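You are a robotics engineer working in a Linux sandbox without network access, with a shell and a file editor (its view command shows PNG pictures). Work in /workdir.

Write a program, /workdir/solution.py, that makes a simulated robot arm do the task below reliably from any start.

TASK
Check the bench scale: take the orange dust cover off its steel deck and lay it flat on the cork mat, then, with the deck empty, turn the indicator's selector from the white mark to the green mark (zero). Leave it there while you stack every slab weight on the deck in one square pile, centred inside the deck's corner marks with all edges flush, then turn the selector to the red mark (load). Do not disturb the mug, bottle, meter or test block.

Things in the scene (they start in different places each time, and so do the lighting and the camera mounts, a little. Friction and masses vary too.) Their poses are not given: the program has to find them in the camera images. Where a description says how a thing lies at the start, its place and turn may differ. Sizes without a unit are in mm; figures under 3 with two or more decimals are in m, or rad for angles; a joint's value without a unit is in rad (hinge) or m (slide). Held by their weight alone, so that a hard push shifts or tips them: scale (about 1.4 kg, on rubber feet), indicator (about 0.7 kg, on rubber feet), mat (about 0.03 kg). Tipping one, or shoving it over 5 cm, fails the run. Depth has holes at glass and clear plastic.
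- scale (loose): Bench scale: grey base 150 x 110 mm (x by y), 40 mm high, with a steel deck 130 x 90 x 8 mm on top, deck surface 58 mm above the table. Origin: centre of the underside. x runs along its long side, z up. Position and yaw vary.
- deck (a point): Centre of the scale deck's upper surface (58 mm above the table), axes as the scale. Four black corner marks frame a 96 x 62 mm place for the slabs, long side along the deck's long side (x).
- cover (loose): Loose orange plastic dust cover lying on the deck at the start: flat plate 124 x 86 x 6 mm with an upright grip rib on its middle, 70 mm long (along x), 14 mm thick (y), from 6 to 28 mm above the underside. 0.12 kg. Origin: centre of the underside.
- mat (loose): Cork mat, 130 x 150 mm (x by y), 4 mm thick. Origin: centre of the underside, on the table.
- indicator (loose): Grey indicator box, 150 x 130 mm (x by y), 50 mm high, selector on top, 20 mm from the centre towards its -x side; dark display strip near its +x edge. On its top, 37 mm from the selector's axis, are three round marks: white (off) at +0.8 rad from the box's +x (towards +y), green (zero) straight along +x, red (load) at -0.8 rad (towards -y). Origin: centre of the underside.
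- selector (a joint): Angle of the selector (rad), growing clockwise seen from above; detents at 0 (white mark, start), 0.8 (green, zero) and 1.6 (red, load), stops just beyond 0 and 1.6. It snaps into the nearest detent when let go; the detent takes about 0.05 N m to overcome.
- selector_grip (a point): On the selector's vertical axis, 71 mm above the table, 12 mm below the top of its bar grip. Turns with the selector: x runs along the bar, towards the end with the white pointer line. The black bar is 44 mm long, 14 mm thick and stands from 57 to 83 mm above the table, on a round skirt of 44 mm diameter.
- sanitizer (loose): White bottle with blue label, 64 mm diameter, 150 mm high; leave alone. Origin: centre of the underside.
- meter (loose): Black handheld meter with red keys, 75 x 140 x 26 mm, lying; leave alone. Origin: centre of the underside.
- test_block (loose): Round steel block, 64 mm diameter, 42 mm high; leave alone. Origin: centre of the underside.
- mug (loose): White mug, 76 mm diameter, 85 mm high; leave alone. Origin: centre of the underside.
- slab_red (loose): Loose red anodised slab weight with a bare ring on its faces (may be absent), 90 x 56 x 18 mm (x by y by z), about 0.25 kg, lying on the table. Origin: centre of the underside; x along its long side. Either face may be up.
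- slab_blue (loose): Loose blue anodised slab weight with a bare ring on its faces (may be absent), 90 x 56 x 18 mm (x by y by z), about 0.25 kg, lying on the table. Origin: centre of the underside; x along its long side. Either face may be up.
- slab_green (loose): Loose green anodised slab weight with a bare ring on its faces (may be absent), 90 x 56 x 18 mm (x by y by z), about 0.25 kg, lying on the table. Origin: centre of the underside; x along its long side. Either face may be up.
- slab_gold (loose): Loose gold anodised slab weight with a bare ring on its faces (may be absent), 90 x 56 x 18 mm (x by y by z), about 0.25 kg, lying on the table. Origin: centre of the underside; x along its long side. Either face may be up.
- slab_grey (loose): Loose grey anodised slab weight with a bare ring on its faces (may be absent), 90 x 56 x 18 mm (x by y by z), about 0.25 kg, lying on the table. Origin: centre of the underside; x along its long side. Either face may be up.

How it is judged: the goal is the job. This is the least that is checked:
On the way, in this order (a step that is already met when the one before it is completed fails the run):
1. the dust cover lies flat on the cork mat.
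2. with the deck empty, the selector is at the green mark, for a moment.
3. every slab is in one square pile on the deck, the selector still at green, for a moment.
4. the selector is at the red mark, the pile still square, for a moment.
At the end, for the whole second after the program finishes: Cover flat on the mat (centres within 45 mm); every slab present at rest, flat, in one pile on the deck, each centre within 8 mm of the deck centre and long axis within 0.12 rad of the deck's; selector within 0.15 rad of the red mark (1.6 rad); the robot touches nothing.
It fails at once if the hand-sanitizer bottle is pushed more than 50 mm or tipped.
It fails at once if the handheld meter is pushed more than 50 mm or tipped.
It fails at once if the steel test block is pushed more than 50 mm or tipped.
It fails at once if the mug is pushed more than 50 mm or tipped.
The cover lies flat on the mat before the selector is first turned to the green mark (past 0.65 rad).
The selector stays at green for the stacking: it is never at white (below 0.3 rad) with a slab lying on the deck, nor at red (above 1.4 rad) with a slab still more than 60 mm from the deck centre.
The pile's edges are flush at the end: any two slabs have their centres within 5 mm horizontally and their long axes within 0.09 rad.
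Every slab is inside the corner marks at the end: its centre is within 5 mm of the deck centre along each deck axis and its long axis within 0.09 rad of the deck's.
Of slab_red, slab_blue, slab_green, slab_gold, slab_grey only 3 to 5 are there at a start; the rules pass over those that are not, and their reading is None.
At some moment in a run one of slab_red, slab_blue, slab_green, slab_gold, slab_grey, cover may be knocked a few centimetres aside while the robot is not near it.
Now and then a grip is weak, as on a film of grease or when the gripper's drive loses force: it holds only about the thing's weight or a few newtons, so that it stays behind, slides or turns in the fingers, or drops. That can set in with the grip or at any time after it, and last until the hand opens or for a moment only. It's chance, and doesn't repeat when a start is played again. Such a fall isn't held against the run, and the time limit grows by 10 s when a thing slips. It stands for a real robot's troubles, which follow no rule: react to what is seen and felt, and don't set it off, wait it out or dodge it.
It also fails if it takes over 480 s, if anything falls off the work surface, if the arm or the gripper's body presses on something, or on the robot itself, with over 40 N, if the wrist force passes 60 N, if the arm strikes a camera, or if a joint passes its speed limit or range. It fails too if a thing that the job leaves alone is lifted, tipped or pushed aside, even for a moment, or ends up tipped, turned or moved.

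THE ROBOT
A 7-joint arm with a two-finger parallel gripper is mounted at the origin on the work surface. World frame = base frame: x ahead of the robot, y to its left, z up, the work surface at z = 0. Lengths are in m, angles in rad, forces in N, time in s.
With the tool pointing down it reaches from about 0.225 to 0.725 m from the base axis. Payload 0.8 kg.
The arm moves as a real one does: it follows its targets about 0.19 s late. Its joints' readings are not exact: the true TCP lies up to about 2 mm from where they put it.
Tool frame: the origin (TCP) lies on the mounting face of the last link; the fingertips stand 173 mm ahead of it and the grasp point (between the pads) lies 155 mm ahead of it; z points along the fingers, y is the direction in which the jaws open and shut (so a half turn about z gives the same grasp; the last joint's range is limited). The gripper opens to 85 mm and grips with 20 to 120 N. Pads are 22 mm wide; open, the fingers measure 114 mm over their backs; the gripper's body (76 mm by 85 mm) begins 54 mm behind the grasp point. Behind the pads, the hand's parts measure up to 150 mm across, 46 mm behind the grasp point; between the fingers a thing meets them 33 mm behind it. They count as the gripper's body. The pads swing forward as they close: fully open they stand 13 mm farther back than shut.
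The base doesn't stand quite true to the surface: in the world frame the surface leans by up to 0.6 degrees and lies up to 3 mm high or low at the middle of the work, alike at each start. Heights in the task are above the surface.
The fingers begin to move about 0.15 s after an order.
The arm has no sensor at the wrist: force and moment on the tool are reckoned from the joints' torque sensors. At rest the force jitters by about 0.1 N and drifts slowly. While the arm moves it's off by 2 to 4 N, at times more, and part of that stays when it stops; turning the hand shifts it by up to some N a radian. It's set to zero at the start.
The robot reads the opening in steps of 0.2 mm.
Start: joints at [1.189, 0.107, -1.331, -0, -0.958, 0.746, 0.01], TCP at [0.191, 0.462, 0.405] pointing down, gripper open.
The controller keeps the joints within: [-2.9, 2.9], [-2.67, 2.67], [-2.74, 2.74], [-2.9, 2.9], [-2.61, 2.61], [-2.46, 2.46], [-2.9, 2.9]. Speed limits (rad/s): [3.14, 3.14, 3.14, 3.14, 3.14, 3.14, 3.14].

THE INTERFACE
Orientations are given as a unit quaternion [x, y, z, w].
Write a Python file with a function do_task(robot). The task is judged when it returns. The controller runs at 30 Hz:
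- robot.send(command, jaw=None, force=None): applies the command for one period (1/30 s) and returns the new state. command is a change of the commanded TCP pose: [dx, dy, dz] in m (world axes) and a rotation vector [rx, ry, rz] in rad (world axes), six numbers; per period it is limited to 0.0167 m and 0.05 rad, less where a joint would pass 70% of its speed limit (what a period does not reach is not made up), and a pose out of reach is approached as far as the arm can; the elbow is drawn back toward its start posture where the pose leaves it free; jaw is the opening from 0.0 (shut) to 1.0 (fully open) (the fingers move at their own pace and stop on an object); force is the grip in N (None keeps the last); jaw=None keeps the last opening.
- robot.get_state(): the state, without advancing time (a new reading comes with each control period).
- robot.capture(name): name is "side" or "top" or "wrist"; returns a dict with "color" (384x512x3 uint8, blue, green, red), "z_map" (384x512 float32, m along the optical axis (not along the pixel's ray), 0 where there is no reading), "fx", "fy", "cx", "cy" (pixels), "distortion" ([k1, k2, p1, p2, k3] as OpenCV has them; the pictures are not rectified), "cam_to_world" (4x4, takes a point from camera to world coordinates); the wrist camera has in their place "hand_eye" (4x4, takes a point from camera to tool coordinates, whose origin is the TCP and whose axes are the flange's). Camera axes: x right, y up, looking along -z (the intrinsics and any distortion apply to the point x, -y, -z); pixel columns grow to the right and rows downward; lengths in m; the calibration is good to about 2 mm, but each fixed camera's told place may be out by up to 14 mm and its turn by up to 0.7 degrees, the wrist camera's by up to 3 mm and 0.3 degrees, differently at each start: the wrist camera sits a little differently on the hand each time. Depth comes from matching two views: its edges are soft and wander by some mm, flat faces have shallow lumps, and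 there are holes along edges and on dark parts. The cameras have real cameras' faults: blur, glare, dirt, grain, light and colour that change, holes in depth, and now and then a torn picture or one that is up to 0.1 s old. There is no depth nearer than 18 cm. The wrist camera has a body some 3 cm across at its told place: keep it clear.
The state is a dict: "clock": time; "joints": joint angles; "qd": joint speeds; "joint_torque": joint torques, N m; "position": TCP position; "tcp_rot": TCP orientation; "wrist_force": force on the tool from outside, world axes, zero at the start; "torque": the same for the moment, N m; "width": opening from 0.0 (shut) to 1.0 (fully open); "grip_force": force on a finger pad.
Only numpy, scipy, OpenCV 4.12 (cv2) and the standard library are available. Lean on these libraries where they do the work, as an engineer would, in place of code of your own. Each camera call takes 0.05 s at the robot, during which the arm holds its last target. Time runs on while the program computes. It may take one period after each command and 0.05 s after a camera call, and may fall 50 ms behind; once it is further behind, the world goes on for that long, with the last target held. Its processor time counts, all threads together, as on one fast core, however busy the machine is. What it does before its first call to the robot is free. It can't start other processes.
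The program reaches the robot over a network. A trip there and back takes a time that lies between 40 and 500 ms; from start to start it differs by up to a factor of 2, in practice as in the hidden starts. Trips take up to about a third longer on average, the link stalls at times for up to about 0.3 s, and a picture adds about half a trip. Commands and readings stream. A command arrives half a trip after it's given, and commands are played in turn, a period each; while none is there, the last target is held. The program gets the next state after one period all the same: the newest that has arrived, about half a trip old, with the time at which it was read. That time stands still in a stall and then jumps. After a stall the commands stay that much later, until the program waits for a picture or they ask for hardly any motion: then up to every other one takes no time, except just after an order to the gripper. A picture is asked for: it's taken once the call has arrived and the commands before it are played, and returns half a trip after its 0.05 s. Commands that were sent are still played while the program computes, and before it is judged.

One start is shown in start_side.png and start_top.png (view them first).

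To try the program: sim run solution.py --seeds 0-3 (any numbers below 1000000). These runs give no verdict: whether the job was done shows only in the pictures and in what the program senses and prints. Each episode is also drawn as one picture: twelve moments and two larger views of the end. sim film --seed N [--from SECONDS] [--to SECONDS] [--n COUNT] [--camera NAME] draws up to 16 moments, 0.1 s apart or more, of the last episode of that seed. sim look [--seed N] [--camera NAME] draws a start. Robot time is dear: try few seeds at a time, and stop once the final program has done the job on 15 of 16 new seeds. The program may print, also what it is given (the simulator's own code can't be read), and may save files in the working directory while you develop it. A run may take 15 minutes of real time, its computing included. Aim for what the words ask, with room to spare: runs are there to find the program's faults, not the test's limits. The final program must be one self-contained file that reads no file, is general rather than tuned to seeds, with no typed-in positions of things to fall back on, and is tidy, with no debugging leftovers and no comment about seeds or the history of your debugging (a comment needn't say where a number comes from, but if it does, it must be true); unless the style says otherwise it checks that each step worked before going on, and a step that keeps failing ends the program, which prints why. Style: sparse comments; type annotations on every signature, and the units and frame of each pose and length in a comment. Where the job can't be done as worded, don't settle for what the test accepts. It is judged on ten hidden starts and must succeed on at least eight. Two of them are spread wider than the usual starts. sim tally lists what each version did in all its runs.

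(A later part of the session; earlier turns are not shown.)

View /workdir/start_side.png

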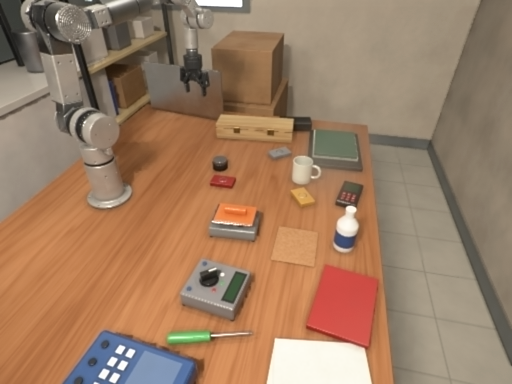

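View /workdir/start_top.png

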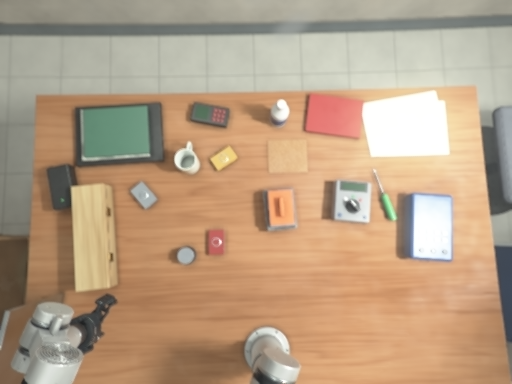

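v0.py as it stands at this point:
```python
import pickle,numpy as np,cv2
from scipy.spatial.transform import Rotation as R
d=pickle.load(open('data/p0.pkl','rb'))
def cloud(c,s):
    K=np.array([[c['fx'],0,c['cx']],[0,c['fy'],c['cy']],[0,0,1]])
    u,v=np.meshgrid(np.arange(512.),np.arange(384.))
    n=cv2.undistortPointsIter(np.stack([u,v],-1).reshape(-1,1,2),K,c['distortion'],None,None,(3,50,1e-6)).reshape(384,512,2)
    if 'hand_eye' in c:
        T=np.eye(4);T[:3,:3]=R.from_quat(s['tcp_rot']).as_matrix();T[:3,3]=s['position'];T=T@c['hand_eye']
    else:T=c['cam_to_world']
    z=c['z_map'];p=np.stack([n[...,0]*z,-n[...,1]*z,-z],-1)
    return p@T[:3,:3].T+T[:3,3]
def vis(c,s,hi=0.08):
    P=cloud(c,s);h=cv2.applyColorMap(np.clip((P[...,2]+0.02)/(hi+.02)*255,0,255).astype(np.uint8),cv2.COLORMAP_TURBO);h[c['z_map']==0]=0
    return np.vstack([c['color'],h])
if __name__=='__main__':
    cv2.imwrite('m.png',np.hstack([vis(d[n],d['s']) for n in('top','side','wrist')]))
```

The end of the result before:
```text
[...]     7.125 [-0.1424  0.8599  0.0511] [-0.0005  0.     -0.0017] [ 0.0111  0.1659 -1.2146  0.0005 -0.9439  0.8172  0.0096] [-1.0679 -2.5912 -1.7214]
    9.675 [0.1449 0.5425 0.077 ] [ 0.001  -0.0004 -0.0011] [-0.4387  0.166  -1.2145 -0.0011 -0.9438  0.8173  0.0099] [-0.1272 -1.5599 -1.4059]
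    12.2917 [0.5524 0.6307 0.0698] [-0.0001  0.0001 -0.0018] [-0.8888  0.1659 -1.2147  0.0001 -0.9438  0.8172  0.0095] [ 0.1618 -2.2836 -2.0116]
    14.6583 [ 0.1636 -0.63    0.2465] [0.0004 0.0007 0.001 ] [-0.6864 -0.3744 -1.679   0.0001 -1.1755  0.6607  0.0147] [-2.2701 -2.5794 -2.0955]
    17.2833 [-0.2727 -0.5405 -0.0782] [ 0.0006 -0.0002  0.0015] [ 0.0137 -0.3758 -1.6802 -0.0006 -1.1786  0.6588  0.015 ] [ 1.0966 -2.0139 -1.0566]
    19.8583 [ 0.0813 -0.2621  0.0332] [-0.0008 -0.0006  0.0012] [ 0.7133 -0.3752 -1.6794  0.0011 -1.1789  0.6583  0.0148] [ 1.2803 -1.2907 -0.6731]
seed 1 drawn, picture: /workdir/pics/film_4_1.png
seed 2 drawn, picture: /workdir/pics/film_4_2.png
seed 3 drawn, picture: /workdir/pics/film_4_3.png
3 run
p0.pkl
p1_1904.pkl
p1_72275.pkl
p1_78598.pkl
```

```bash
cd /workdir; ls -t data; cat > v1.py <<'E'
from v0 import *
import glob,sys
fs=sorted(glob.glob('data/p1_*'))
for i,f in enumerate(fs):
    d=pickle.load(open(f,'rb'))
    ims=[vis(c,s,0.04) for c,s in d['shots']]
    cv2.imwrite(f'm{i}.png',np.vstack([np.hstack(ims[:4]),np.hstack(ims[4:])]))
    for c,s in d['shots']:
        P=cloud(c,s)[c['z_map']>0];P=P[abs(P[:,2])<0.015]
        for t in(.006,.003,.002,.002):
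            A=np.c_[P[:,:2]-[.45,0],np.ones(len(P))];k=np.linalg.lstsq(A,P[:,2])[0];r=P[:,2]-A@k;P=P[abs(r)<t]
        print(f,np.round(k*1e3,1),round(r.std()*1e3,2),'under',round(1e3*(k@np.r_[s['position'][:2]-[.45,0],1]),1))
E
python3 v1.py
```

View /workdir/m0.png

View /workdir/m1.png

```text
p1_72275.pkl
p1_78598.pkl
p1_1904.pkl
p0.pkl
data/p1_1904.pkl [-1.3  8.2 -2.5] 0.86 under 1.1
data/p1_1904.pkl [-0.7 10.3 -2. ] 0.86 under 0.3
data/p1_1904.pkl [ 1.6 12.1 -1.3] 0.86 under -1.2
data/p1_1904.pkl [ 3.8 13.  -0.2] 0.86 under -3.1
data/p1_1904.pkl [ 6.3 12.7  0.9] 0.86 under -5.0
data/p1_1904.pkl [ 5.3 12.9 -0.2] 0.86 under -4.0
data/p1_1904.pkl [ 1.6 12.1 -1.8] 0.86 under -2.0
data/p1_1904.pkl [-1.1  9.1 -2.9] 0.85 under -0.7
data/p1_72275.pkl [-0.2  7.7 -0.8] 0.85 under 2.4
data/p1_72275.pkl [ 0.2  9.5 -0.6] 0.86 under 1.6
data/p1_72275.pkl [ 2.1 10.4  0. ] 0.87 under 0.2
data/p1_72275.pkl [ 3.6 11.7  0.8] 0.86 under -1.8
data/p1_72275.pkl [ 5.6 11.8  1.8] 0.86 under -3.7
data/p1_72275.pkl [ 4.3 11.9  0.7] 0.85 under -2.7
data/p1_72275.pkl [ 1.6 11.  -0.5] 0.85 under -0.7
data/p1_72275.pkl [-0.2  8.4 -1.3] 0.85 under 0.6
data/p1_78598.pkl [3.3 6.6 0. ] 0.85 under 2.3
data/p1_78598.pkl [ 3.   6.9 -0.1] 0.85 under 1.5
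data/p1_78598.pkl [ 3.1  7.4 -0.1] 0.86 under 0.1
data/p1_78598.pkl [ 3.4  8.  -0. ] 0.86 under -1.8
data/p1_78598.pkl [3.8 8.5 0.2] 0.86 under -3.7
data/p1_78598.pkl [ 3.4  8.2 -0.2] 0.86 under -2.7
data/p1_78598.pkl [ 3.3  7.4 -0.4] 0.86 under -0.7
data/p1_78598.pkl [ 3.2  6.7 -0.3] 0.85 under 0.5
```

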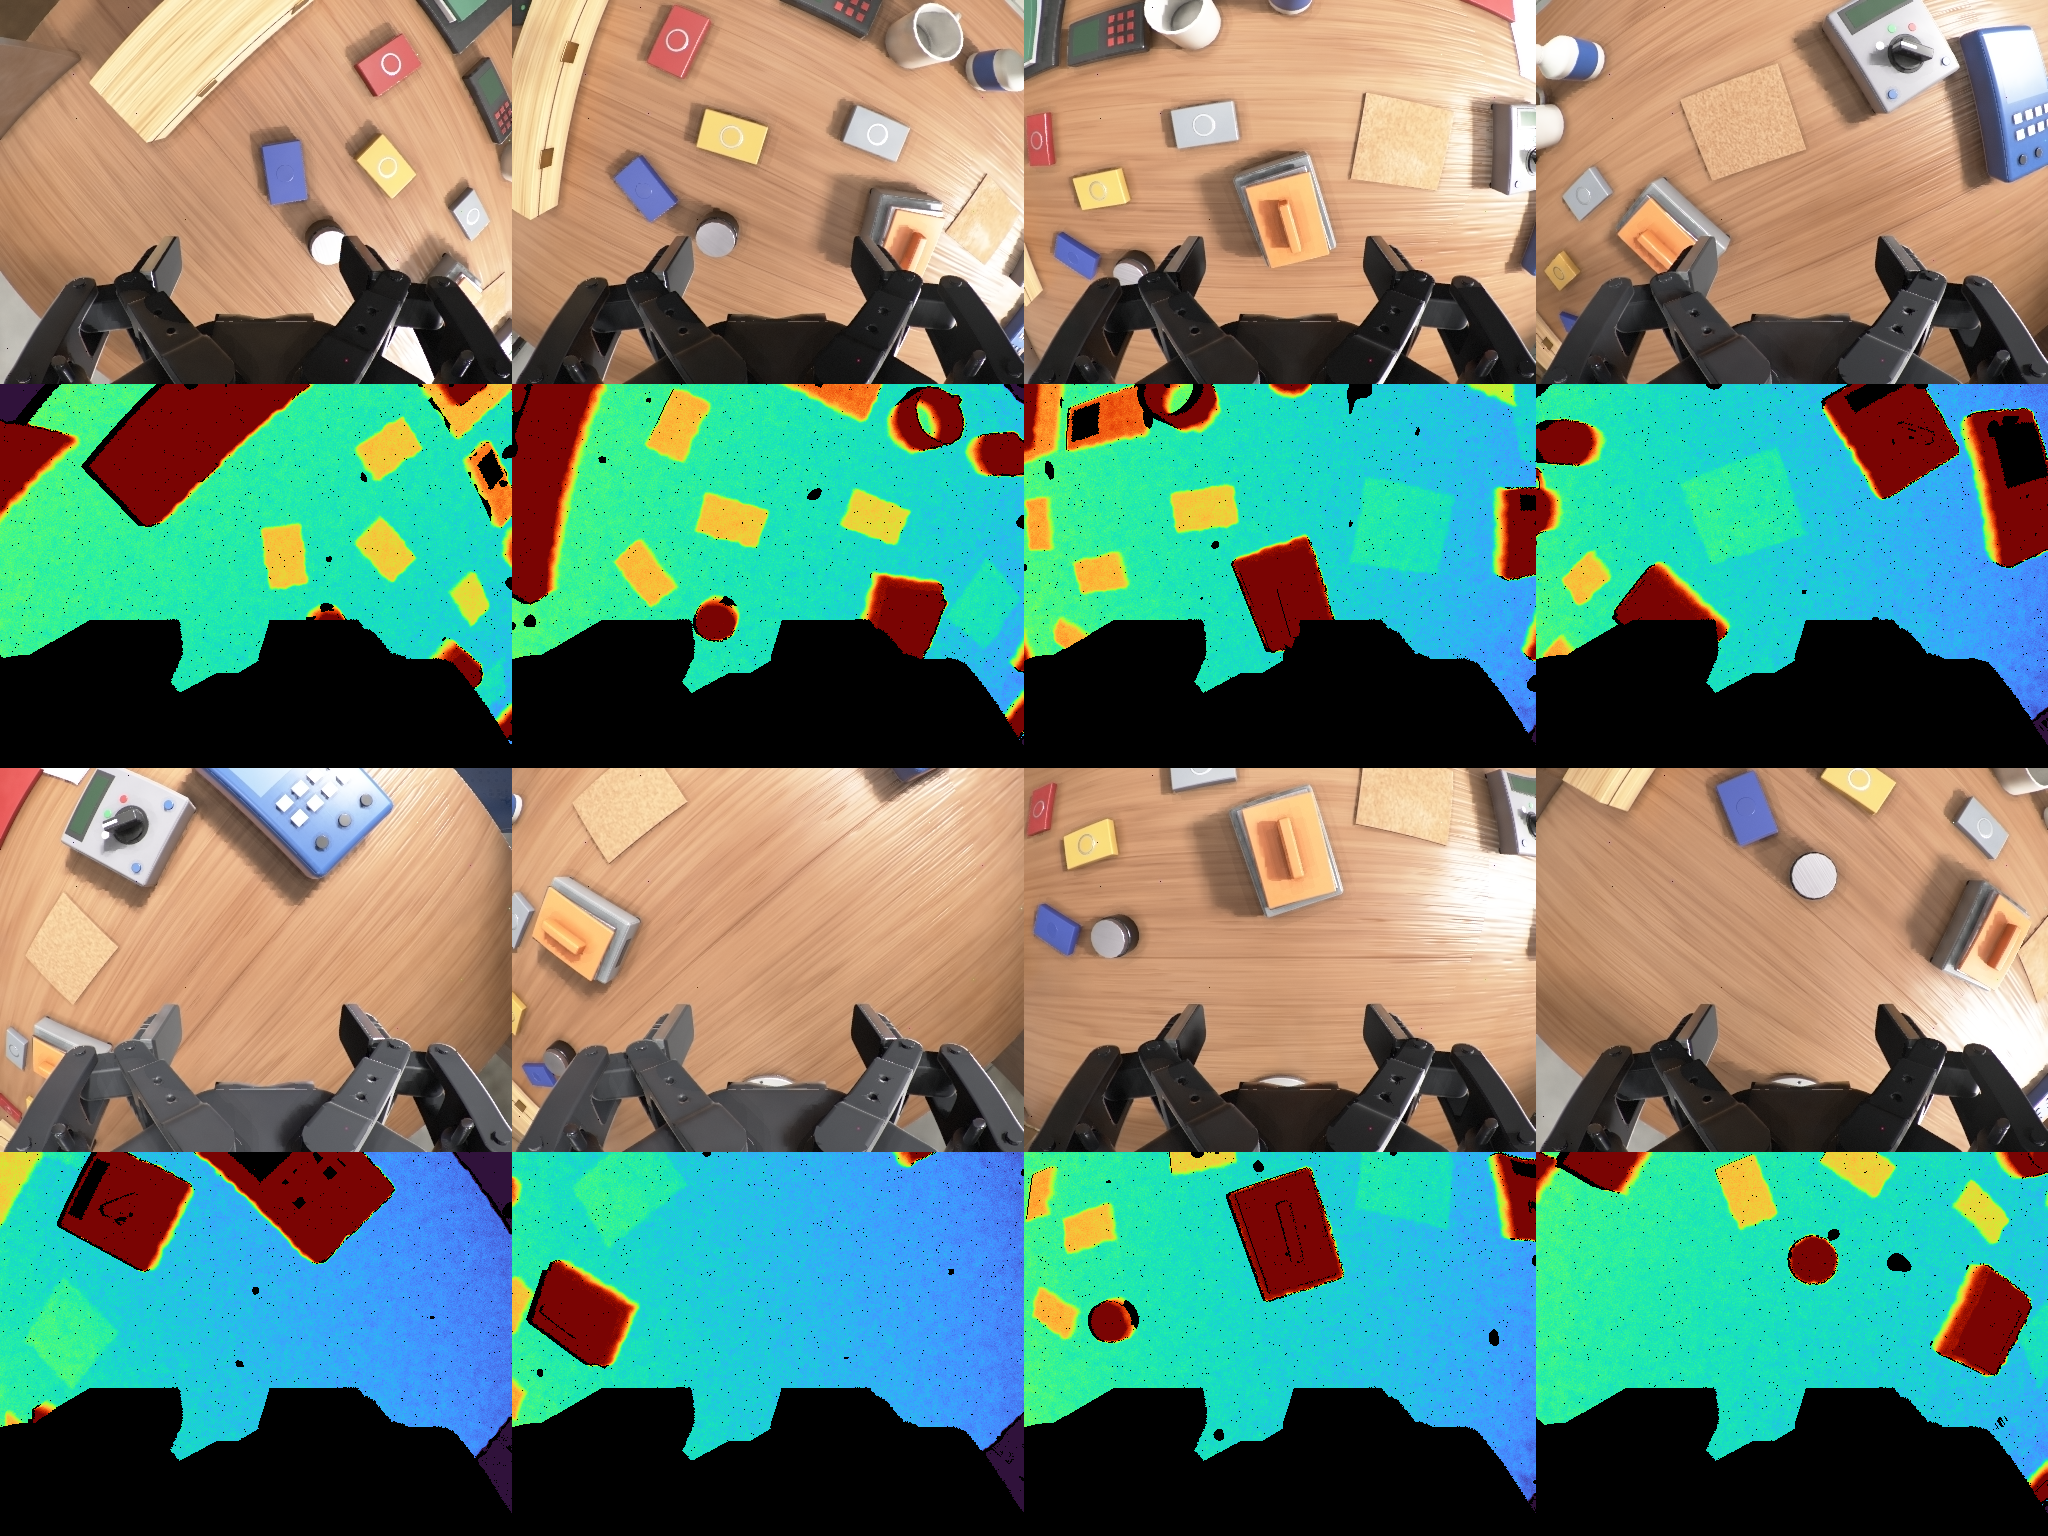

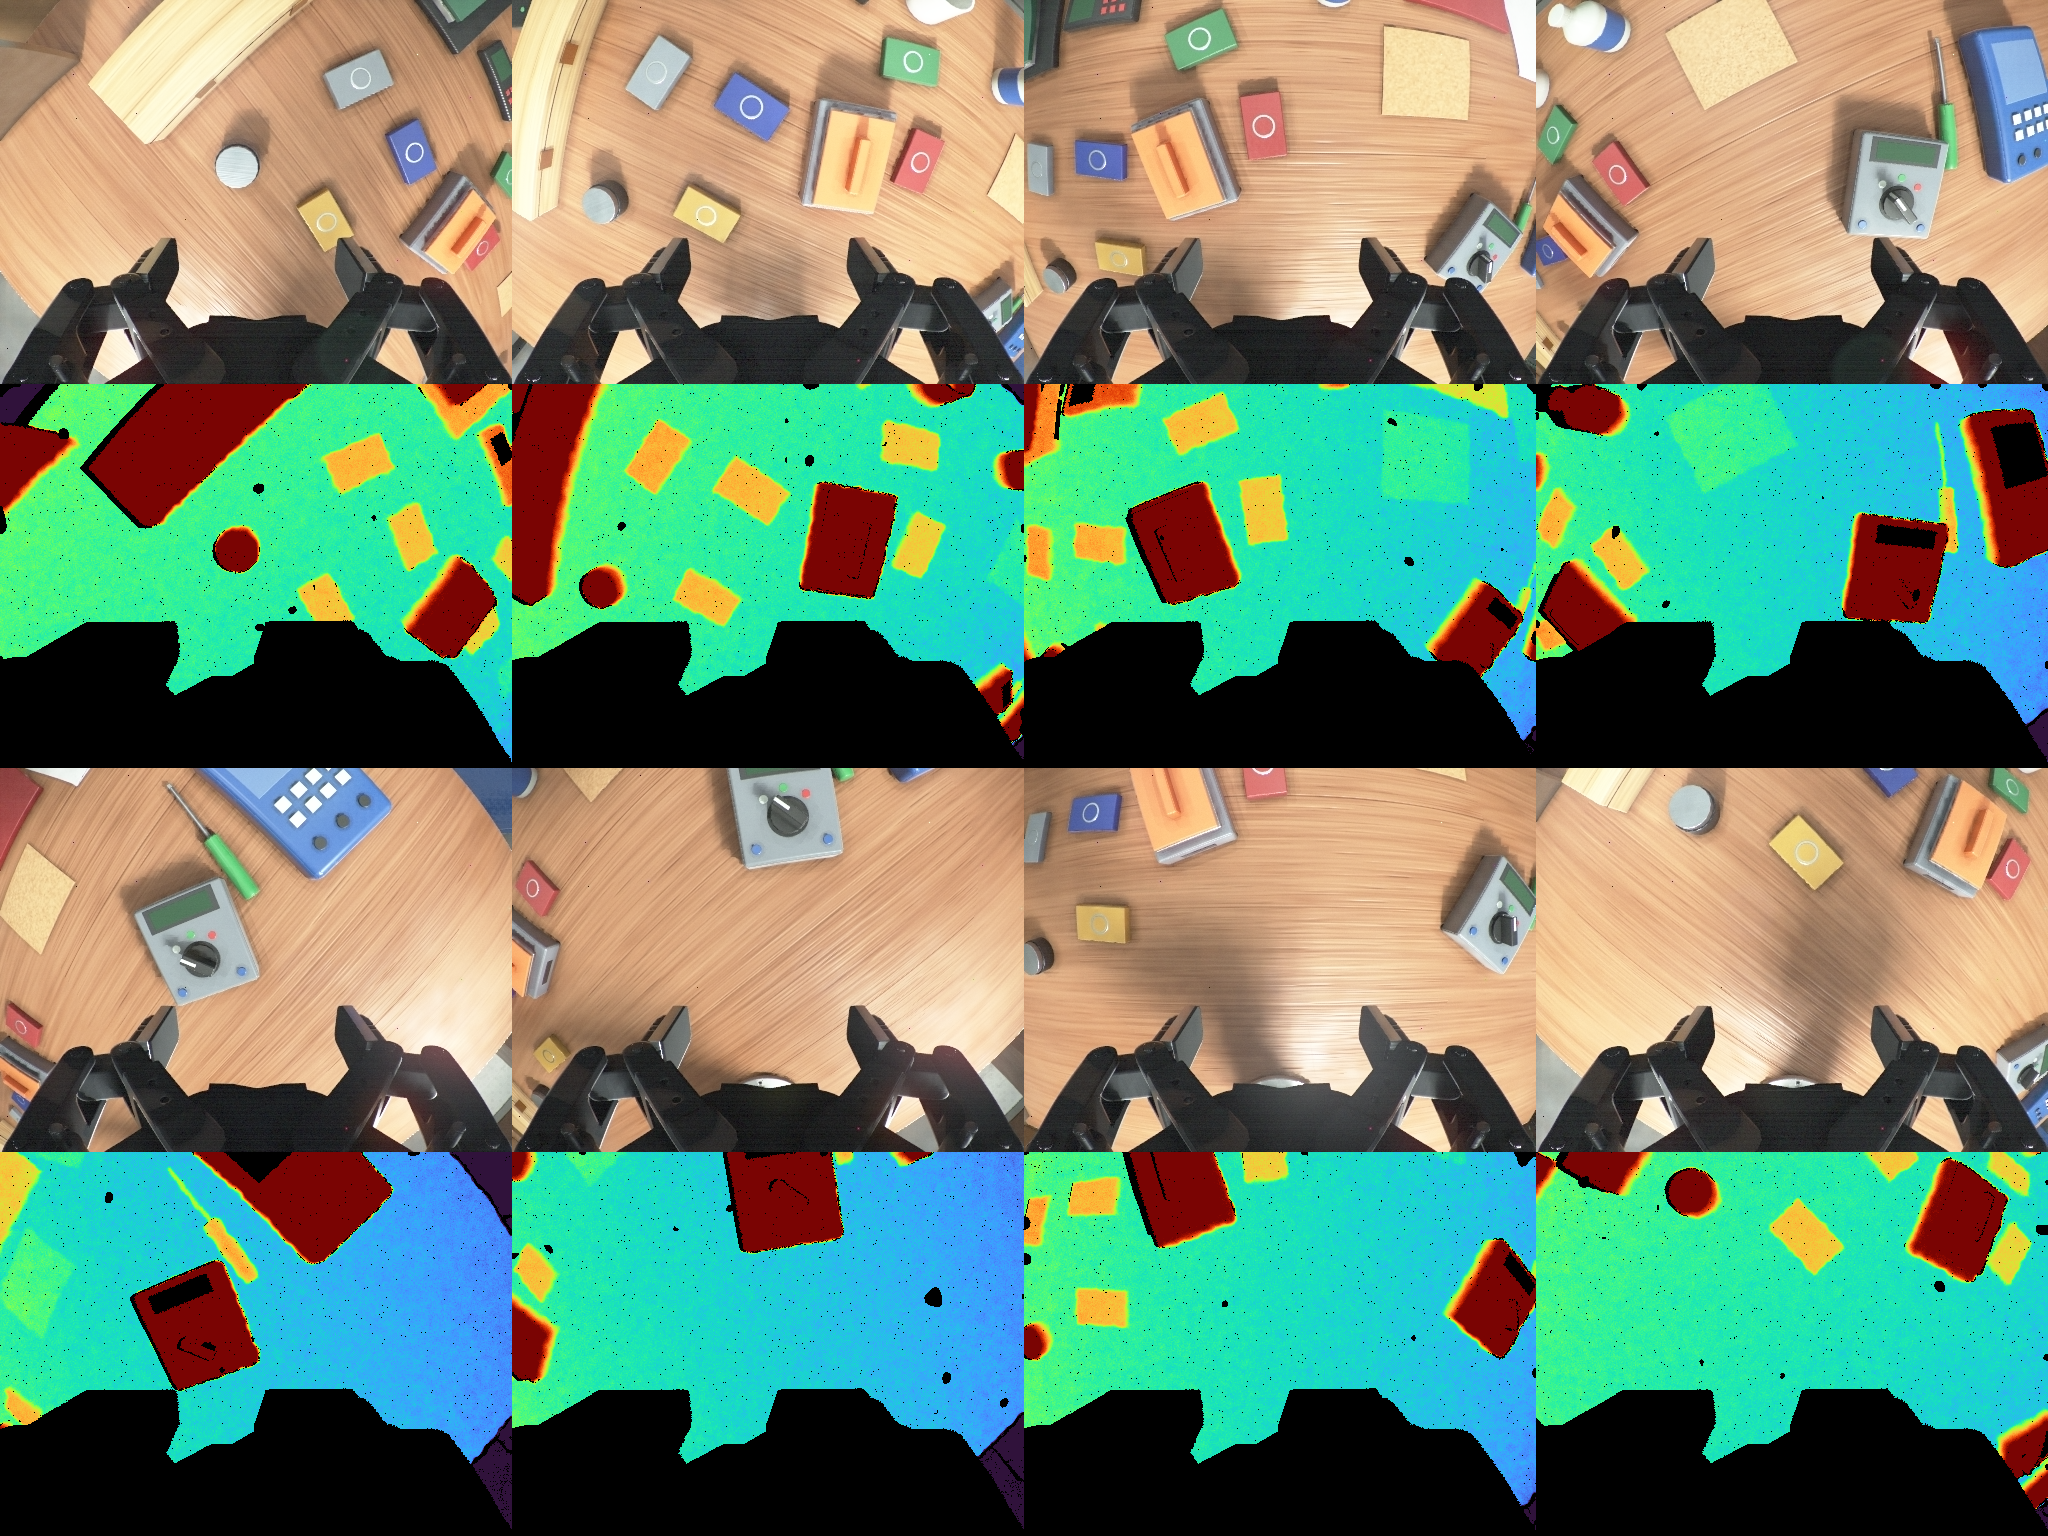

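```bash
cd /workdir; cat > per.py <<'E'
"""Bench-scale check: uncover the deck, zero, stack the slabs, switch to load.

Units are m, rad, N and s. A pose is a 4x4 matrix that takes a thing's own frame to the
world (base) frame. A height is measured from the table top; a z is a world coordinate.
"""
from __future__ import annotations

from dataclasses import dataclass, replace
from functools import lru_cache
from itertools import product
from typing import Any, Callable, Iterator

import cv2
import numpy as np
from scipy import ndimage
from scipy.optimize import minimize
from scipy.spatial import cKDTree
from scipy.spatial.transform import Rotation

Array = np.ndarray

# Sizes in m along each thing's own x, y, z.
SLAB = (0.090, 0.056, 0.018)
COVER = (0.124, 0.086, 0.006)
MAT = (0.150, 0.130, 0.004)
DECK = (0.130, 0.090, 0.008)
INDICATOR = (0.150, 0.130, 0.050)


class Failure(Exception):
    """A step cannot be completed."""


# ---------------------------------------------------------------- geometry

def shift(x: float = 0.0, y: float = 0.0, z: float = 0.0) -> Array:
    # Translation in m, along the axes of the pose it is applied to.
    pose = np.eye(4)
    pose[:3, 3] = x, y, z
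    return pose


def turn(x: float = 0.0, y: float = 0.0, z: float = 0.0) -> Array:
    # Rotation vector in rad, about the axes of the pose it is applied to.
    pose = np.eye(4)
    pose[:3, :3] = Rotation.from_rotvec([x, y, z]).as_matrix()
    return pose


def to_world(pose: Array, points: Array) -> Array:
    # points: m, in the frame of the pose.
    return points @ pose[:3, :3].T + pose[:3, 3]


def to_local(pose: Array, points: Array) -> Array:
    # points: m, world frame.
    return (points - pose[:3, 3]) @ pose[:3, :3]


def wrap(angle: float, period: float = 2 * np.pi) -> float:
    return (angle + period / 2) % period - period / 2


def yaw_of(pose: Array) -> float:
    # Direction of the pose's x axis, rad about world z.
    return float(np.arctan2(pose[1, 0], pose[0, 0]))


def bearing_of(pose: Array) -> float:
    # Direction from the base to the pose, rad about world z.
    return float(np.arctan2(pose[1, 3], pose[0, 3]))


def apart(a: Array, b: Array) -> float:
    # Horizontal distance in m between two world poses.
    return float(np.linalg.norm(a[:2, 3] - b[:2, 3]))


def frame(origin: Array, along: Array, normal: Array) -> Array:
    # World pose at origin (m) with z on normal and x as near to along as it can be.
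    side = np.cross(normal, along)
    side /= np.linalg.norm(side)
    pose = np.eye(4)
    pose[:3] = np.column_stack([np.cross(side, normal), side, normal, origin])
    return pose


def fit_plane(points: Array) -> tuple[Array, Array]:
    # Centroid (m) and upward normal of points, all in the world frame.
    centre = points.mean(0)
    normal = np.linalg.eigh(np.cov((points - centre).T))[1][:, 0]
    return centre, normal if normal[2] > 0 else -normal


def box_distance(points: Array, centre: tuple, half: tuple) -> Array:
    # Signed distance to an axis-aligned box; m, all in one frame.
    beyond = np.abs(points - centre) - half
    return np.linalg.norm(np.maximum(beyond, 0), axis=-1) + np.minimum(beyond.max(-1), 0)


# ---------------------------------------------------------------- vision

@dataclass
class Face:
    pose: Array  # world pose of its centre, x along the long side, z out of the face
    size: tuple  # m, along its own x and y
    height: float  # m above the table
    colour: str

    def fits(self, length: float, width: float, slack: float = 0.008) -> bool:
        # All in m, along the face's own axes.
        return abs(self.size[0] - length) < slack and abs(self.size[1] - width) < slack

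    @property
    def flat(self) -> bool:
        return self.pose[2, 2] > np.cos(0.07)


COLOURS = ("grey", "red", "orange", "gold", "green", "blue")


def colour_index(image: Array) -> Array:
    hue, saturation, _ = cv2.split(cv2.cvtColor(image, cv2.COLOR_BGR2HSV))
    index = np.array([1, 2, 3, 4, 5, 1])[np.digitize(hue, [7, 19, 40, 92, 150])]
    return np.where(saturation < 55, 0, index)


@lru_cache(maxsize=2)
def pixel_rays(lens: tuple, distortion: tuple, shape: tuple) -> Array:
    # Camera-frame point of each pixel at 1 m depth.
    rows, cols = np.indices(shape, dtype=float)
    plain = cv2.undistortPointsIter(
        np.dstack([cols, rows]).reshape(-1, 1, 2), np.reshape(lens, (3, 3)), np.array(distortion),
        None, None, (cv2.TERM_CRITERIA_COUNT, 25, 0)).reshape(*shape, 2)
    return np.dstack([plain[..., 0], -plain[..., 1], -np.ones(shape)])


def masked_blur(values: Array, valid: Array, sigma: float) -> tuple[Array, Array]:
    weight = cv2.GaussianBlur(valid.astype(float), (0, 0), sigma)
    total = cv2.GaussianBlur(np.where(valid, values, 0.0).astype(float), (0, 0), sigma)
    return total / np.maximum(weight, 1e-6), weight > 0.55


def grow(mask: Array, pixels: int) -> Array:
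    return cv2.dilate(mask.astype(np.uint8), np.ones((2 * pixels + 1,) * 2, np.uint8)) > 0


def blobs(mask: Array, least: int) -> Iterator[Array]:
    count, labels, stats, _ = cv2.connectedComponentsWithStats(mask.astype(np.uint8), connectivity=4)
    return (labels == i for i in range(1, count) if stats[i, cv2.CC_STAT_AREA] >= least)


class View:
    """One wrist-camera picture, with every pixel located in the world."""

    def __init__(self, shot: dict, camera: Array) -> None:
        self.camera = camera  # world pose
        self.image = shot["color"]
        self.lens = np.array([[shot["fx"], 0, shot["cx"]], [0, shot["fy"], shot["cy"]], [0, 0, 1]])
        self.distortion = np.asarray(shot["distortion"], float)
        self.colours = colour_index(cv2.medianBlur(self.image, 5))
        raw = np.asarray(shot["z_map"], np.float32)
        median = cv2.medianBlur(raw, 5)
        depth, self.valid = masked_blur(raw, (raw > 0) & (np.abs(raw - median) < 0.006), 1.0)
        rays = pixel_rays(tuple(self.lens.flat), tuple(self.distortion), raw.shape)
        self.points = to_world(camera, rays * depth[..., None])  # m, world frame
        self.ground, self.up = self.fit_table()
        self.heights = (self.points - self.ground) @ self.up  # m above the table

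    def fit_table(self) -> tuple[Array, Array]:
        # A point of the table top (m) and its normal, world frame.
        points = self.points[::4, ::4][self.valid[::4, ::4]]
        centre, normal = np.zeros(3), np.array([0.0, 0.0, 1.0])
        for band in (0.012, 0.005, 0.0025, 0.0015, 0.0015):  # m
            near = points[np.abs((points - centre) @ normal) < band]
            if len(near) > 300:
                centre, normal = fit_plane(near)
        return centre, normal

    def sample(self, points: Array) -> Array:
        # Colour seen at points (m, world frame).
        local = to_local(self.camera, points.reshape(-1, 3)) * [1, -1, -1]
        pixels = cv2.projectPoints(local, np.zeros(3), np.zeros(3), self.lens, self.distortion)[0]
        where = pixels[:, 0, ::-1].T
        channels = [ndimage.map_coordinates(self.image[..., k], where, float, order=1, mode="nearest")
                    for k in range(3)]
        return np.stack(channels, -1).reshape(points.shape)

    def raised(self) -> Array:
        # Points (m, world frame) of all that stands on the table.
        return self.points[self.valid & (self.heights > 0.007) & (self.heights < 0.22)]

    def outline(self, mask: Array, centre: Array, normal: Array) -> Face:
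        # Rectangle round the masked pixels, in the plane through centre (m, world frame).
        plane = frame(centre, np.eye(3)[np.argmin(np.abs(normal))], normal)
        flat = to_local(plane, self.points[mask])[:, :2].astype(np.float32)
        (x, y), (a, b), degrees = cv2.minAreaRect(flat)
        pose = plane @ shift(x, y) @ turn(z=np.radians(degrees) + (np.pi / 2 if a < b else 0))
        colour = COLOURS[np.bincount(self.colours[mask]).argmax()]
        face = Face(pose, (max(a, b), min(a, b)), float((pose[:3, 3] - self.ground) @ self.up), colour)
        return replace(face, pose=frame(pose[:3, 3], pose[:3, 0], self.up)) if face.flat else face

    def face_from(self, core: Array, allowed: Array) -> Face:
        centre, normal = fit_plane(self.points[core])
        if normal @ (self.camera[:3, 3] - centre) < 0:
            normal = -normal
        mask = grow(core, 7) & allowed
        mask[mask] = np.abs((self.points[mask] - centre) @ normal) < 0.003
        return self.outline(mask | core, centre, normal)

    def faces(self) -> list[Face]:
        """Plane patches above the table; one of several colours is also split by colour."""
        normals = np.cross(cv2.Sobel(self.points, -1, 1, 0, ksize=5), cv2.Sobel(self.points, -1, 0, 1, ksize=5))
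        normals /= np.linalg.norm(normals, axis=2, keepdims=True) + 1e-12
        even = np.linalg.norm(cv2.blur(normals, (5, 5)), axis=2) > 0.975
        sight = self.points - self.camera[:3, 3]
        facing = np.abs((sight * normals).sum(2)) > 0.45 * np.linalg.norm(sight, axis=2)
        found = []
        for core in blobs(even & facing & self.valid & (self.heights > 0.005), 120):
            found.append(self.face_from(core, self.valid))
            counts = np.bincount(self.colours[core])
            if np.count_nonzero(counts > 500) > 1:
                for index in np.flatnonzero(counts > 500):
                    same = self.valid & (self.colours == index)
                    found += [self.face_from(part, same) for part in blobs(core & same, 500)]
        return found

    def mats(self) -> list[Face]:
        heights, valid = masked_blur(self.heights, self.valid, 1.5)
        band = valid & (heights > MAT[2] / 2) & (heights < MAT[2] + 0.003)
        found = [self.outline(mask, np.median(self.points[mask], axis=0), self.up)
                 for mask in blobs(grow(~grow(~band, 3), 3), 1500)]
        return [face for face in found if face.fits(*MAT[:2], slack=0.012)]
E
cat > v2.py <<'E'
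from per import *
import glob,pickle,time
def tcp(s):
    T=np.eye(4);T[:3,:3]=Rotation.from_quat(s['tcp_rot']).as_matrix();T[:3,3]=s['position'];return T
def proj(v,p):
    return cv2.projectPoints(to_local(v.camera,p)*[1,-1,-1],np.zeros(3),np.zeros(3),v.lens,v.distortion)[0][:,0]
def draw(v,fs,k=1):
    im=cv2.resize(v.image,None,fx=k,fy=k,interpolation=cv2.INTER_CUBIC)
    for f in fs:
        a,b=f.size[0]/2,f.size[1]/2
        c=np.array([[a,b,0],[-a,b,0],[-a,-b,0],[a,-b,0],[a,b,0]]);c=np.vstack([np.linspace(c[i],c[i+1],8) for i in range(4)])
        p=(proj(v,to_world(f.pose,c))+.5)*k-.5
        if abs(p).max()>5000: continue
        cv2.polylines(im,[np.int32(p*16)],True,(255,0,255),1,cv2.LINE_AA,4)
        cv2.putText(im,f"{a*2e3:.0f}x{b*2e3:.0f}h{f.height*1e3:.0f}{f.colour[:4]}",tuple(map(int,p.mean(0)-[40,0])),0,.38,(0,0,0),1,cv2.LINE_AA)
    return im
def mont(ims,n,out='m.png'):
    ims=list(ims)
    while len(ims)%n: ims.append(ims[0]*0)
    cv2.imwrite(out,np.vstack([np.hstack(ims[i:i+n]) for i in range(0,len(ims),n)]))
if __name__=='__main__':
  ims=[]
  for f in sorted(glob.glob('data/p1_*')):
    d=pickle.load(open(f,'rb'))
    for c,s in d['shots'][1:5]:
        t=time.process_time();v=View(c,tcp(s)@c['hand_eye']);fs=v.faces()+v.mats();print(round(time.process_time()-t,2),len(fs))
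        for x in fs:
            if any(x.fits(*k[:2],.014) for k in(SLAB,COVER,MAT)):print('  ',x.colour,np.round(np.r_[x.size,x.height,x.pose[:2,3]]*1e3,1),round(wrap(yaw_of(x.pose),np.pi),3),x.flat, cv2.cvtColor(np.uint8(v.sample(to_world(x.pose,np.array([[[.03,.02,0]]])))),cv2.COLOR_BGR2HSV).ravel())
        ims.append(draw(v,fs)[:290])
  mont(ims,3)
  for c,s in d['log'][100:160:2]:print(round(s['clock'],2),np.round(c[:3]*1e3,1),np.round(s['position']*1e3,2),np.round(abs(s['qd']).max(),3),np.round(s['wrist_force'],1))
E
python3 v2.py
```

View /workdir/m.png

```text
0.25 19
   grey [100.8  47.9  26.1 698.2 225.5] -1.014 True [ 12 113 183]
   red [ 87.6  55.9  18.1 573.2 414.6] -0.023 True [  0 138 218]
   grey [ 78.6  54.5  43.5 745.3  98.9] 0.097 False [ 15  24 169]
   orange [ 84.6  46.2  41.6 696.6 144.5] 1.323 False [ 12 101 129]
   grey [ 86.9  53.1  18.  577.3 108. ] -1.432 True [110  11 216]
   gold [ 87.8  54.8  18.  481.8 290.9] -1.405 True [ 23 123 248]
   blue [ 89.3  54.7  17.9 352.8 380.5] 1.045 True [116 117 196]
   orange [ 157.4  132.7    3.9  551.1 -191.1] 1.462 True [ 18  51 251]
0.09 14
   grey [ 88.5  53.9  17.9 578.5 108.7] -1.474 True [108  12 213]
   red [ 86.2  54.9  18.  573.3 415.8] -0.019 True [  1 149 200]
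   gold [ 88.8  53.6  18.  483.7 292.9] -1.421 True [ 23 125 250]
   orange [122.9  91.2  64.5 450.6  -7.7] 0.278 True [ 10 161 199]
   orange [ 152.6  132.9    3.8  551.1 -187.8] 1.443 True [ 17  79 244]
0.08 10
   grey [ 146.2  126.8   50.6  564.5 -420.1] 0.133 True [135   2 223]
   grey [ 84.2  69.4  34.1 708.3  93.5] -0.546 False [ 11  74 158]
   grey [ 93.   54.6  17.6 578.6 109.7] -1.46 True [107  12 184]
   orange [ 154.   133.     3.9  552.6 -185.8] 1.44 True [ 14 102 222]
0.08 6
   grey [ 146.7  127.8   50.6  564.6 -421.3] 0.137 True [140   3 227]
   orange [ 157.2  134.3    3.9  555.3 -185.1] 1.417 True [ 16  94 237]
0.14 22
   grey [ 87.4  55.5  17.9 521.  423.9] -0.189 True [ 93  22 210]
   green [ 88.6  55.2  18.  695.3 110.3] -1.194 True [ 68  89 207]
   blue [ 82.7  64.7  41.  756.  -50.7] -0.406 False [ 10  24 247]
   blue [ 87.2  53.3  17.9 532.2 283.7] 1.44 True [114 121 203]
   gold [125.6  84.6  64.1 525.9 134.2] 0.319 True [ 19 107 253]
   gold [120.8  83.   64.1 525.4 133.6] 0.306 True [ 18 108 252]
   red [ 87.4  55.1  18.1 574.3  24. ] 0.104 True [  1 120 236]
   gold [ 86.   55.9  18.  359.6 278.5] 1.513 True [ 23 105 246]
   grey [  88.    48.1   24.1  437.3 -308.1] -0.522 False [10 84 88]
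   grey [ 116.2   77.5   50.6  404.7 -356.7] 1.032 True [ 69  71 143]
0.09 11
   green [ 89.2  54.8  17.8 696.7 109.6] -1.221 True [ 68  93 181]
   red [ 85.9  52.8  18.  575.5  24.1] 0.125 True [  1 120 221]
   orange [124.2  87.   64.1 528.3 133.6] 0.308 True [ 14 135 249]
   blue [ 89.2  53.2  17.9 533.3 284.3] 1.426 True [114 132 172]
   grey [ 88.5  55.1  18.2 524.  423.6] -0.191 True [ 96  23 180]
   grey [ 144.8  127.3   50.6  378.4 -345.2] -0.556 True [60 14 75]
   gold [ 153.2  132.     4.   660.  -221.2] -1.564 True [ 21  79 252]
0.09 10
   green [ 89.2  54.9  17.7 698.5 110.5] -1.208 True [ 67  99 165]
   grey [ 145.1  125.3   50.6  380.5 -345.5] -0.536 True [ 64  11 157]
   red [ 87.6  55.9  18.  576.   24.5] 0.139 True [  1 129 213]
   orange [123.1  83.2  64.1 530.6 132.8] 0.323 True [ 11 138 248]
   blue [ 84.3  54.4  18.1 534.2 282.4] 1.498 True [118 110 141]
   gold [ 152.4  132.7    3.9  661.8 -219.6] -1.561 True [ 21  73 244]
0.1 7
   grey [ 145.9  125.8   50.3  381.1 -347.9] -0.542 True [80 17 88]
   red [ 87.5  57.   17.9 577.   25.1] 0.12 True [  3 136 190]
   gold [ 155.3  138.6    3.8  665.9 -219. ] -1.545 True [ 20  91 236]
0.13 22
   orange [ 81.9  66.8  40.5 756.9 124.8] 0.913 False [ 16  64 191]
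   grey [ 96.8  69.3  47.8 800.  -18.5] -1.04 False [ 17  51 190]
   gold [ 88.7  53.1  17.8 678.4  88.8] -1.18 True [ 24 112 251]
   green [ 87.   54.   17.9 594.3 208.2] -0.702 True [ 60  75 177]
   grey [ 87.9  53.5  17.9 492.8 389. ] -1.392 True [ 45   8 191]
   red [ 87.4  56.7  18.  705.8 -47.3] 0.931 True [  4  92 240]
   grey [122.6  86.6  64.1 508.8 -23.5] -0.286 True [ 21  34 251]
0.11 18
   grey [127.4  72.   26.1 743.3 256.7] 1.453 True [  3 113 230]
   grey [127.5  72.   25.8 743.4 256.7] 1.455 True [  3 112 230]
   red [ 87.6  55.5  18.  708.  -47.5] 0.906 True [  2 128 234]
   grey [  99.2   58.4   17.6  779.  -341. ] -0.173 True [  6  43 253]
   gold [ 88.3  55.   17.7 679.6  88.7] -1.153 True [ 25 112 252]
   green [ 89.2  56.3  17.9 594.8 209.4] -0.748 True [ 62  84 182]
   orange [124.1  86.5  64.  509.8 -23.7] -0.279 True [ 16 132 253]
   orange [124.8  84.1  64.  510.2 -22.6] -0.265 True [ 16 132 253]
   grey [ 89.   51.9  18.  493.8 389.9] -1.388 True [ 39  13 193]
   gold [ 155.4  131.5    3.9  529.2 -233.4] 1.465 True [ 22  71 251]
0.1 12
   grey [ 144.5  126.2   50.3  527.7 -433.1] -0.039 True [ 23  13 160]
   red [ 89.2  53.9  17.9 707.1 -47.8] 0.896 True [  3 128 224]
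   gold [ 90.   53.5  17.8 680.2  87.1] -1.171 True [ 22 130 246]
   orange [115.6  84.5  64.1 515.7 -26. ] -0.258 True [ 15 145 251]
   green [ 89.9  58.2  17.8 597.3 208.6] -0.721 True [ 62  87 156]
   orange [ 152.4  132.3    4.   529.9 -233.1] 1.462 True [ 18 100 239]
0.09 8
   grey [ 146.9  126.8   50.4  527.7 -434.4] -0.032 True [ 26  19 107]
   grey [ 138.8  137.4   60.2  371.1 -593. ] -0.111 True [105   8 253]
   grey [ 89.1  42.3  19.4 532.3 -87. ] -0.282 False [ 14 106 195]
   orange [ 85.4  62.1  63.8 540.2 -33.1] 1.24 True [ 20 121 254]
   gold [ 152.6  133.2    3.7  531.4 -232.6] 1.464 True [ 21  87 252]
4.25 [0. 0. 0.] [467.81 226.79 430.1 ] 0.004 [-0.7 -1.2  0.9]
4.33 [0. 0. 0.] [467.94 226.64 430.08] 0.005 [ 0.3 -1.3  0.8]
4.97 [ 0.2 -0.8 -0. ] [468.26 226.17 430.02] 0.002 [ 1.1 -0.4  1.8]
5.03 [ 0.9 -3.8 -0. ] [468.26 226.17 430.02] 0.002 [ 1.  -0.3  1.7]
5.1 [ 1.5 -6.6 -0. ] [468.26 226.17 430.02] 0.001 [ 1.1 -0.3  1.8]
5.16 [ 2.1 -9.  -0. ] [468.26 226.17 430.02] 0.001 [ 1.  -0.3  1.8]
5.22 [  2.5 -11.   -0. ] [468.26 226.17 430.02] 0.001 [ 1.  -0.4  1.8]
5.29 [  2.8 -12.4  -0. ] [468.26 226.17 430.02] 0.001 [ 1.1 -0.3  1.8]
5.36 [  3.  -13.1  -0. ] [468.27 226.15 430.02] 0.004 [ 0.8 -0.2  2. ]
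5.42 [  3.  -13.1  -0. ] [468.52 225.64 430.03] 0.047 [-0.1  0.9  1.5]
5.46 [  2.8 -12.4  -0. ] [468.98 224.64 430.04] 0.095 [-1.2 -0.2 -0.2]
5.53 [  2.5 -11.   -0. ] [470.68 219.54 430.2 ] 0.222 [-2.2  1.4 -1.5]
5.63 [ 2.1 -9.  -0. ] [475.11 200.93 430.48] 0.439 [-1.6  0.2 -0.5]
5.69 [ 1.5 -6.6 -0. ] [478.71 186.35 430.55] 0.545 [-1.1  0.8  0.1]
5.77 [ 0.9 -3.8 -0. ] [484.31 163.53 430.74] 0.661 [-0.7 -1.1  0.5]
5.83 [ 0.2 -0.8 -0. ] [489.92 140.42 430.92] 0.724 [-1.1  0.1 -0.7]
5.9 [0. 0. 0.] [495.74 115.92 430.99] 0.751 [-3.4  0.8  0.2]
5.95 [0. 0. 0.] [499.93  97.38 430.86] 0.721 [ 0.3 -1.3 -1.4]
6.03 [0. 0. 0.] [504.42  72.41 430.38] 0.618 [-0.4 -1.   0. ]
6.08 [0. 0. 0.] [508.23  54.77 430.12] 0.594 [-0.4  0.7 -0.6]
6.15 [0. 0. 0.] [512.16  35.89 429.99] 0.503 [-1.  -1.  -0.3]
6.22 [0. 0. 0.] [515.23  21.14 429.89] 0.368 [ 0.1 -1.8  0.6]
6.29 [0. 0. 0.] [517.41   9.87 429.71] 0.213 [ 0.4 -3.3 -0.2]
6.36 [0. 0. 0.] [518.46   4.89 429.73] 0.091 [-2.3 -1.9 -1.2]
6.43 [0. 0. 0.] [519.13   2.64 429.95] 0.04 [-2.2 -0.6  0. ]
6.5 [0. 0. 0.] [519.46   1.68 430.1 ] 0.018 [-3.5 -1.6 -1. ]
6.56 [0. 0. 0.] [519.62   1.38 430.12] 0.007 [-3.1 -1.5 -0.5]
6.58 [0. 0. 0.] [519.67   1.31 430.11] 0.006 [-3.  -1.2 -0.5]
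6.65 [0. 0. 0.] [519.77   1.1  430.08] 0.007 [-3.  -0.5 -0.2]
6.75 [0. 0. 0.] [519.87   0.84 430.06] 0.004 [-1.8 -0.7 -0.7]
```

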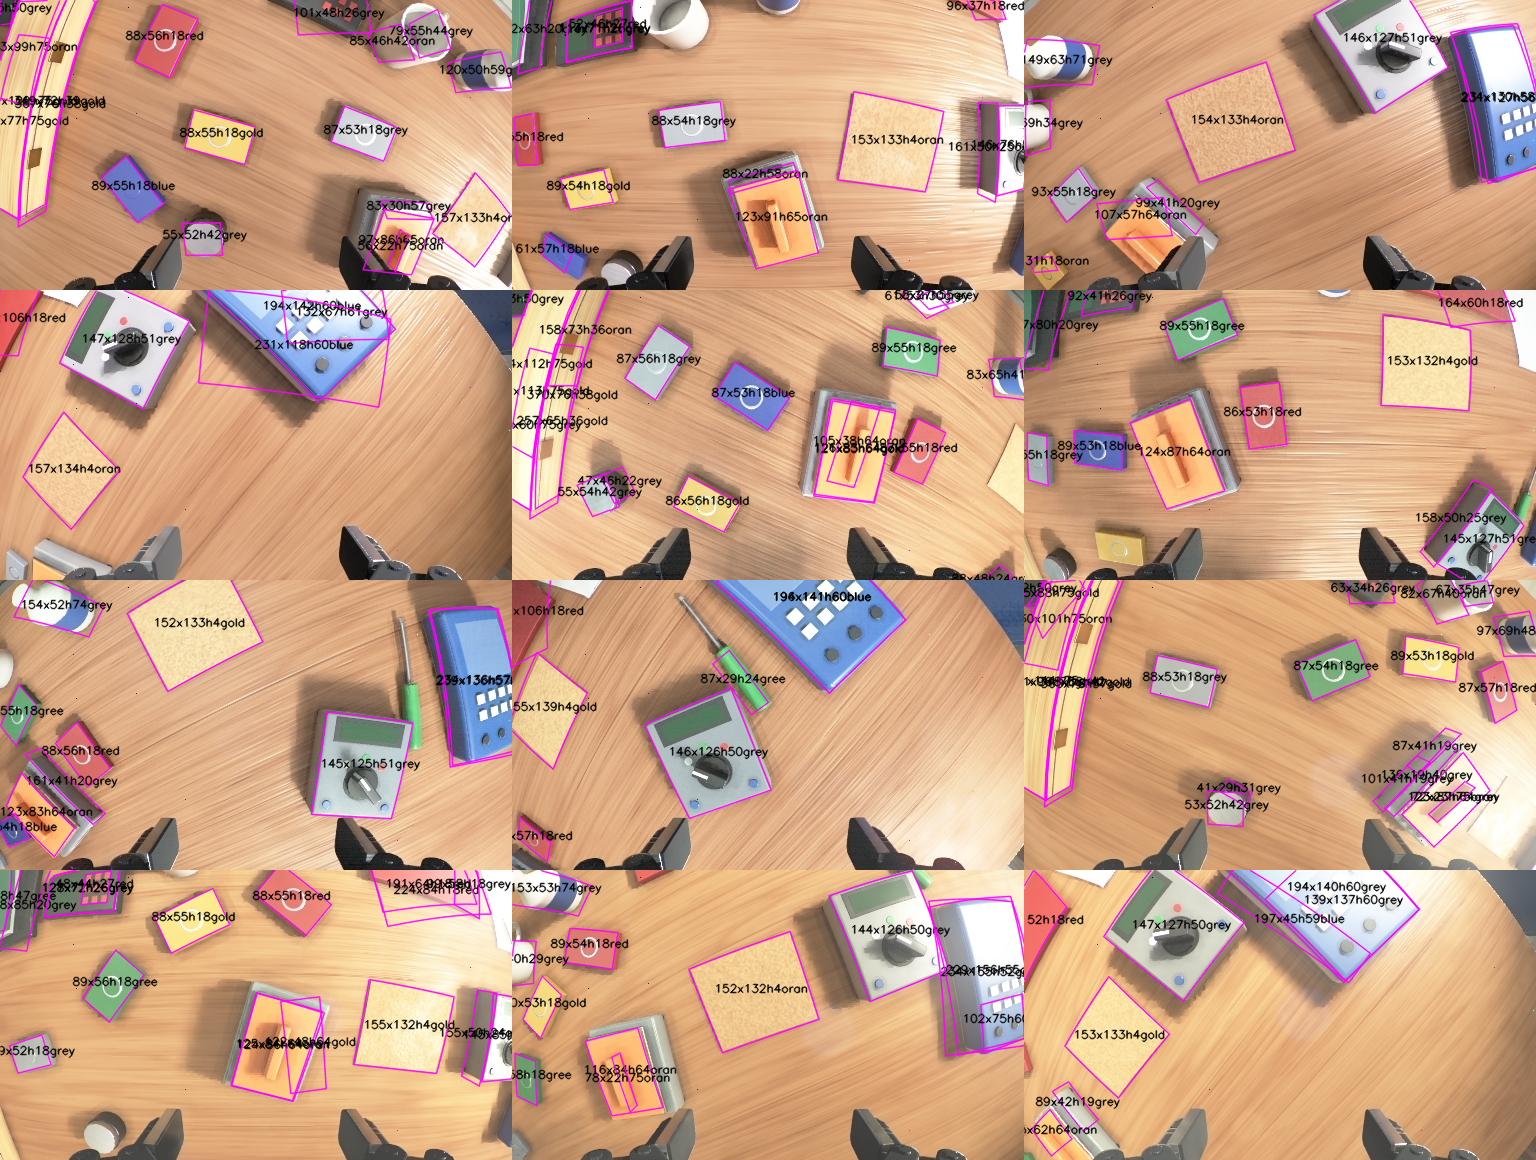

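```bash
cd /workdir; cat > kin.py <<'E'
import pickle,glob,numpy as np
L=[s for f in glob.glob('data/p1_*') for c,s in pickle.load(open(f,'rb'))['log']]
q=np.array([s['joints'] for s in L]);p=np.array([s['position'] for s in L])
r=p[:,0]*np.cos(q[:,0])+p[:,1]*np.sin(q[:,0]);z=p[:,2]
a=np.cumsum(q[:,[1,2,4,5]]*[1,-1,-1,1],1)
A=np.vstack([np.c_[np.sin(a),0*r],np.c_[np.cos(a),0*r+1]]);k,*_=np.linalg.lstsq(A,np.r_[r,z]);print(k,(A@k-np.r_[r,z]).std())
for zz in(.17,.25,.3,.35,.4,.45,.5):print(zz,np.sqrt(k[:3].sum()**2-(zz+k[3]-k[4])**2))
E
python3 kin.py; python3 - <<'E'
import os;os.chdir('/workdir')
import sys;sys.path.insert(0,'.')
from v2 import *
ims=[]
for f in sorted(glob.glob('data/p1_*')):
    d=pickle.load(open(f,'rb'))
    for c,s in d['shots'][3:5]:
        v=View(c,tcp(s)@c['hand_eye'])
        for x in v.faces():
            if x.fits(.148,.128):
                g=np.mgrid[-.09:.09:450j,-.09:.09:450j];ims.append(np.uint8(v.sample(to_world(x.pose,np.dstack([g[0],g[1],0*g[0]])))));break
mont(ims,3)
E
```

View /workdir/m.png

```text
[0.30011657 0.39247973 0.1163744  0.14017755 0.27965521] 7.4137017467989825e-06
0.17 0.8083946919127447
0.25 0.8013853030871473
0.3 0.7928847143886618
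0.35 0.7810979046305916
0.4 0.7658731637323583
0.45 0.7470003140779276
0.5 0.7241941973943408
```

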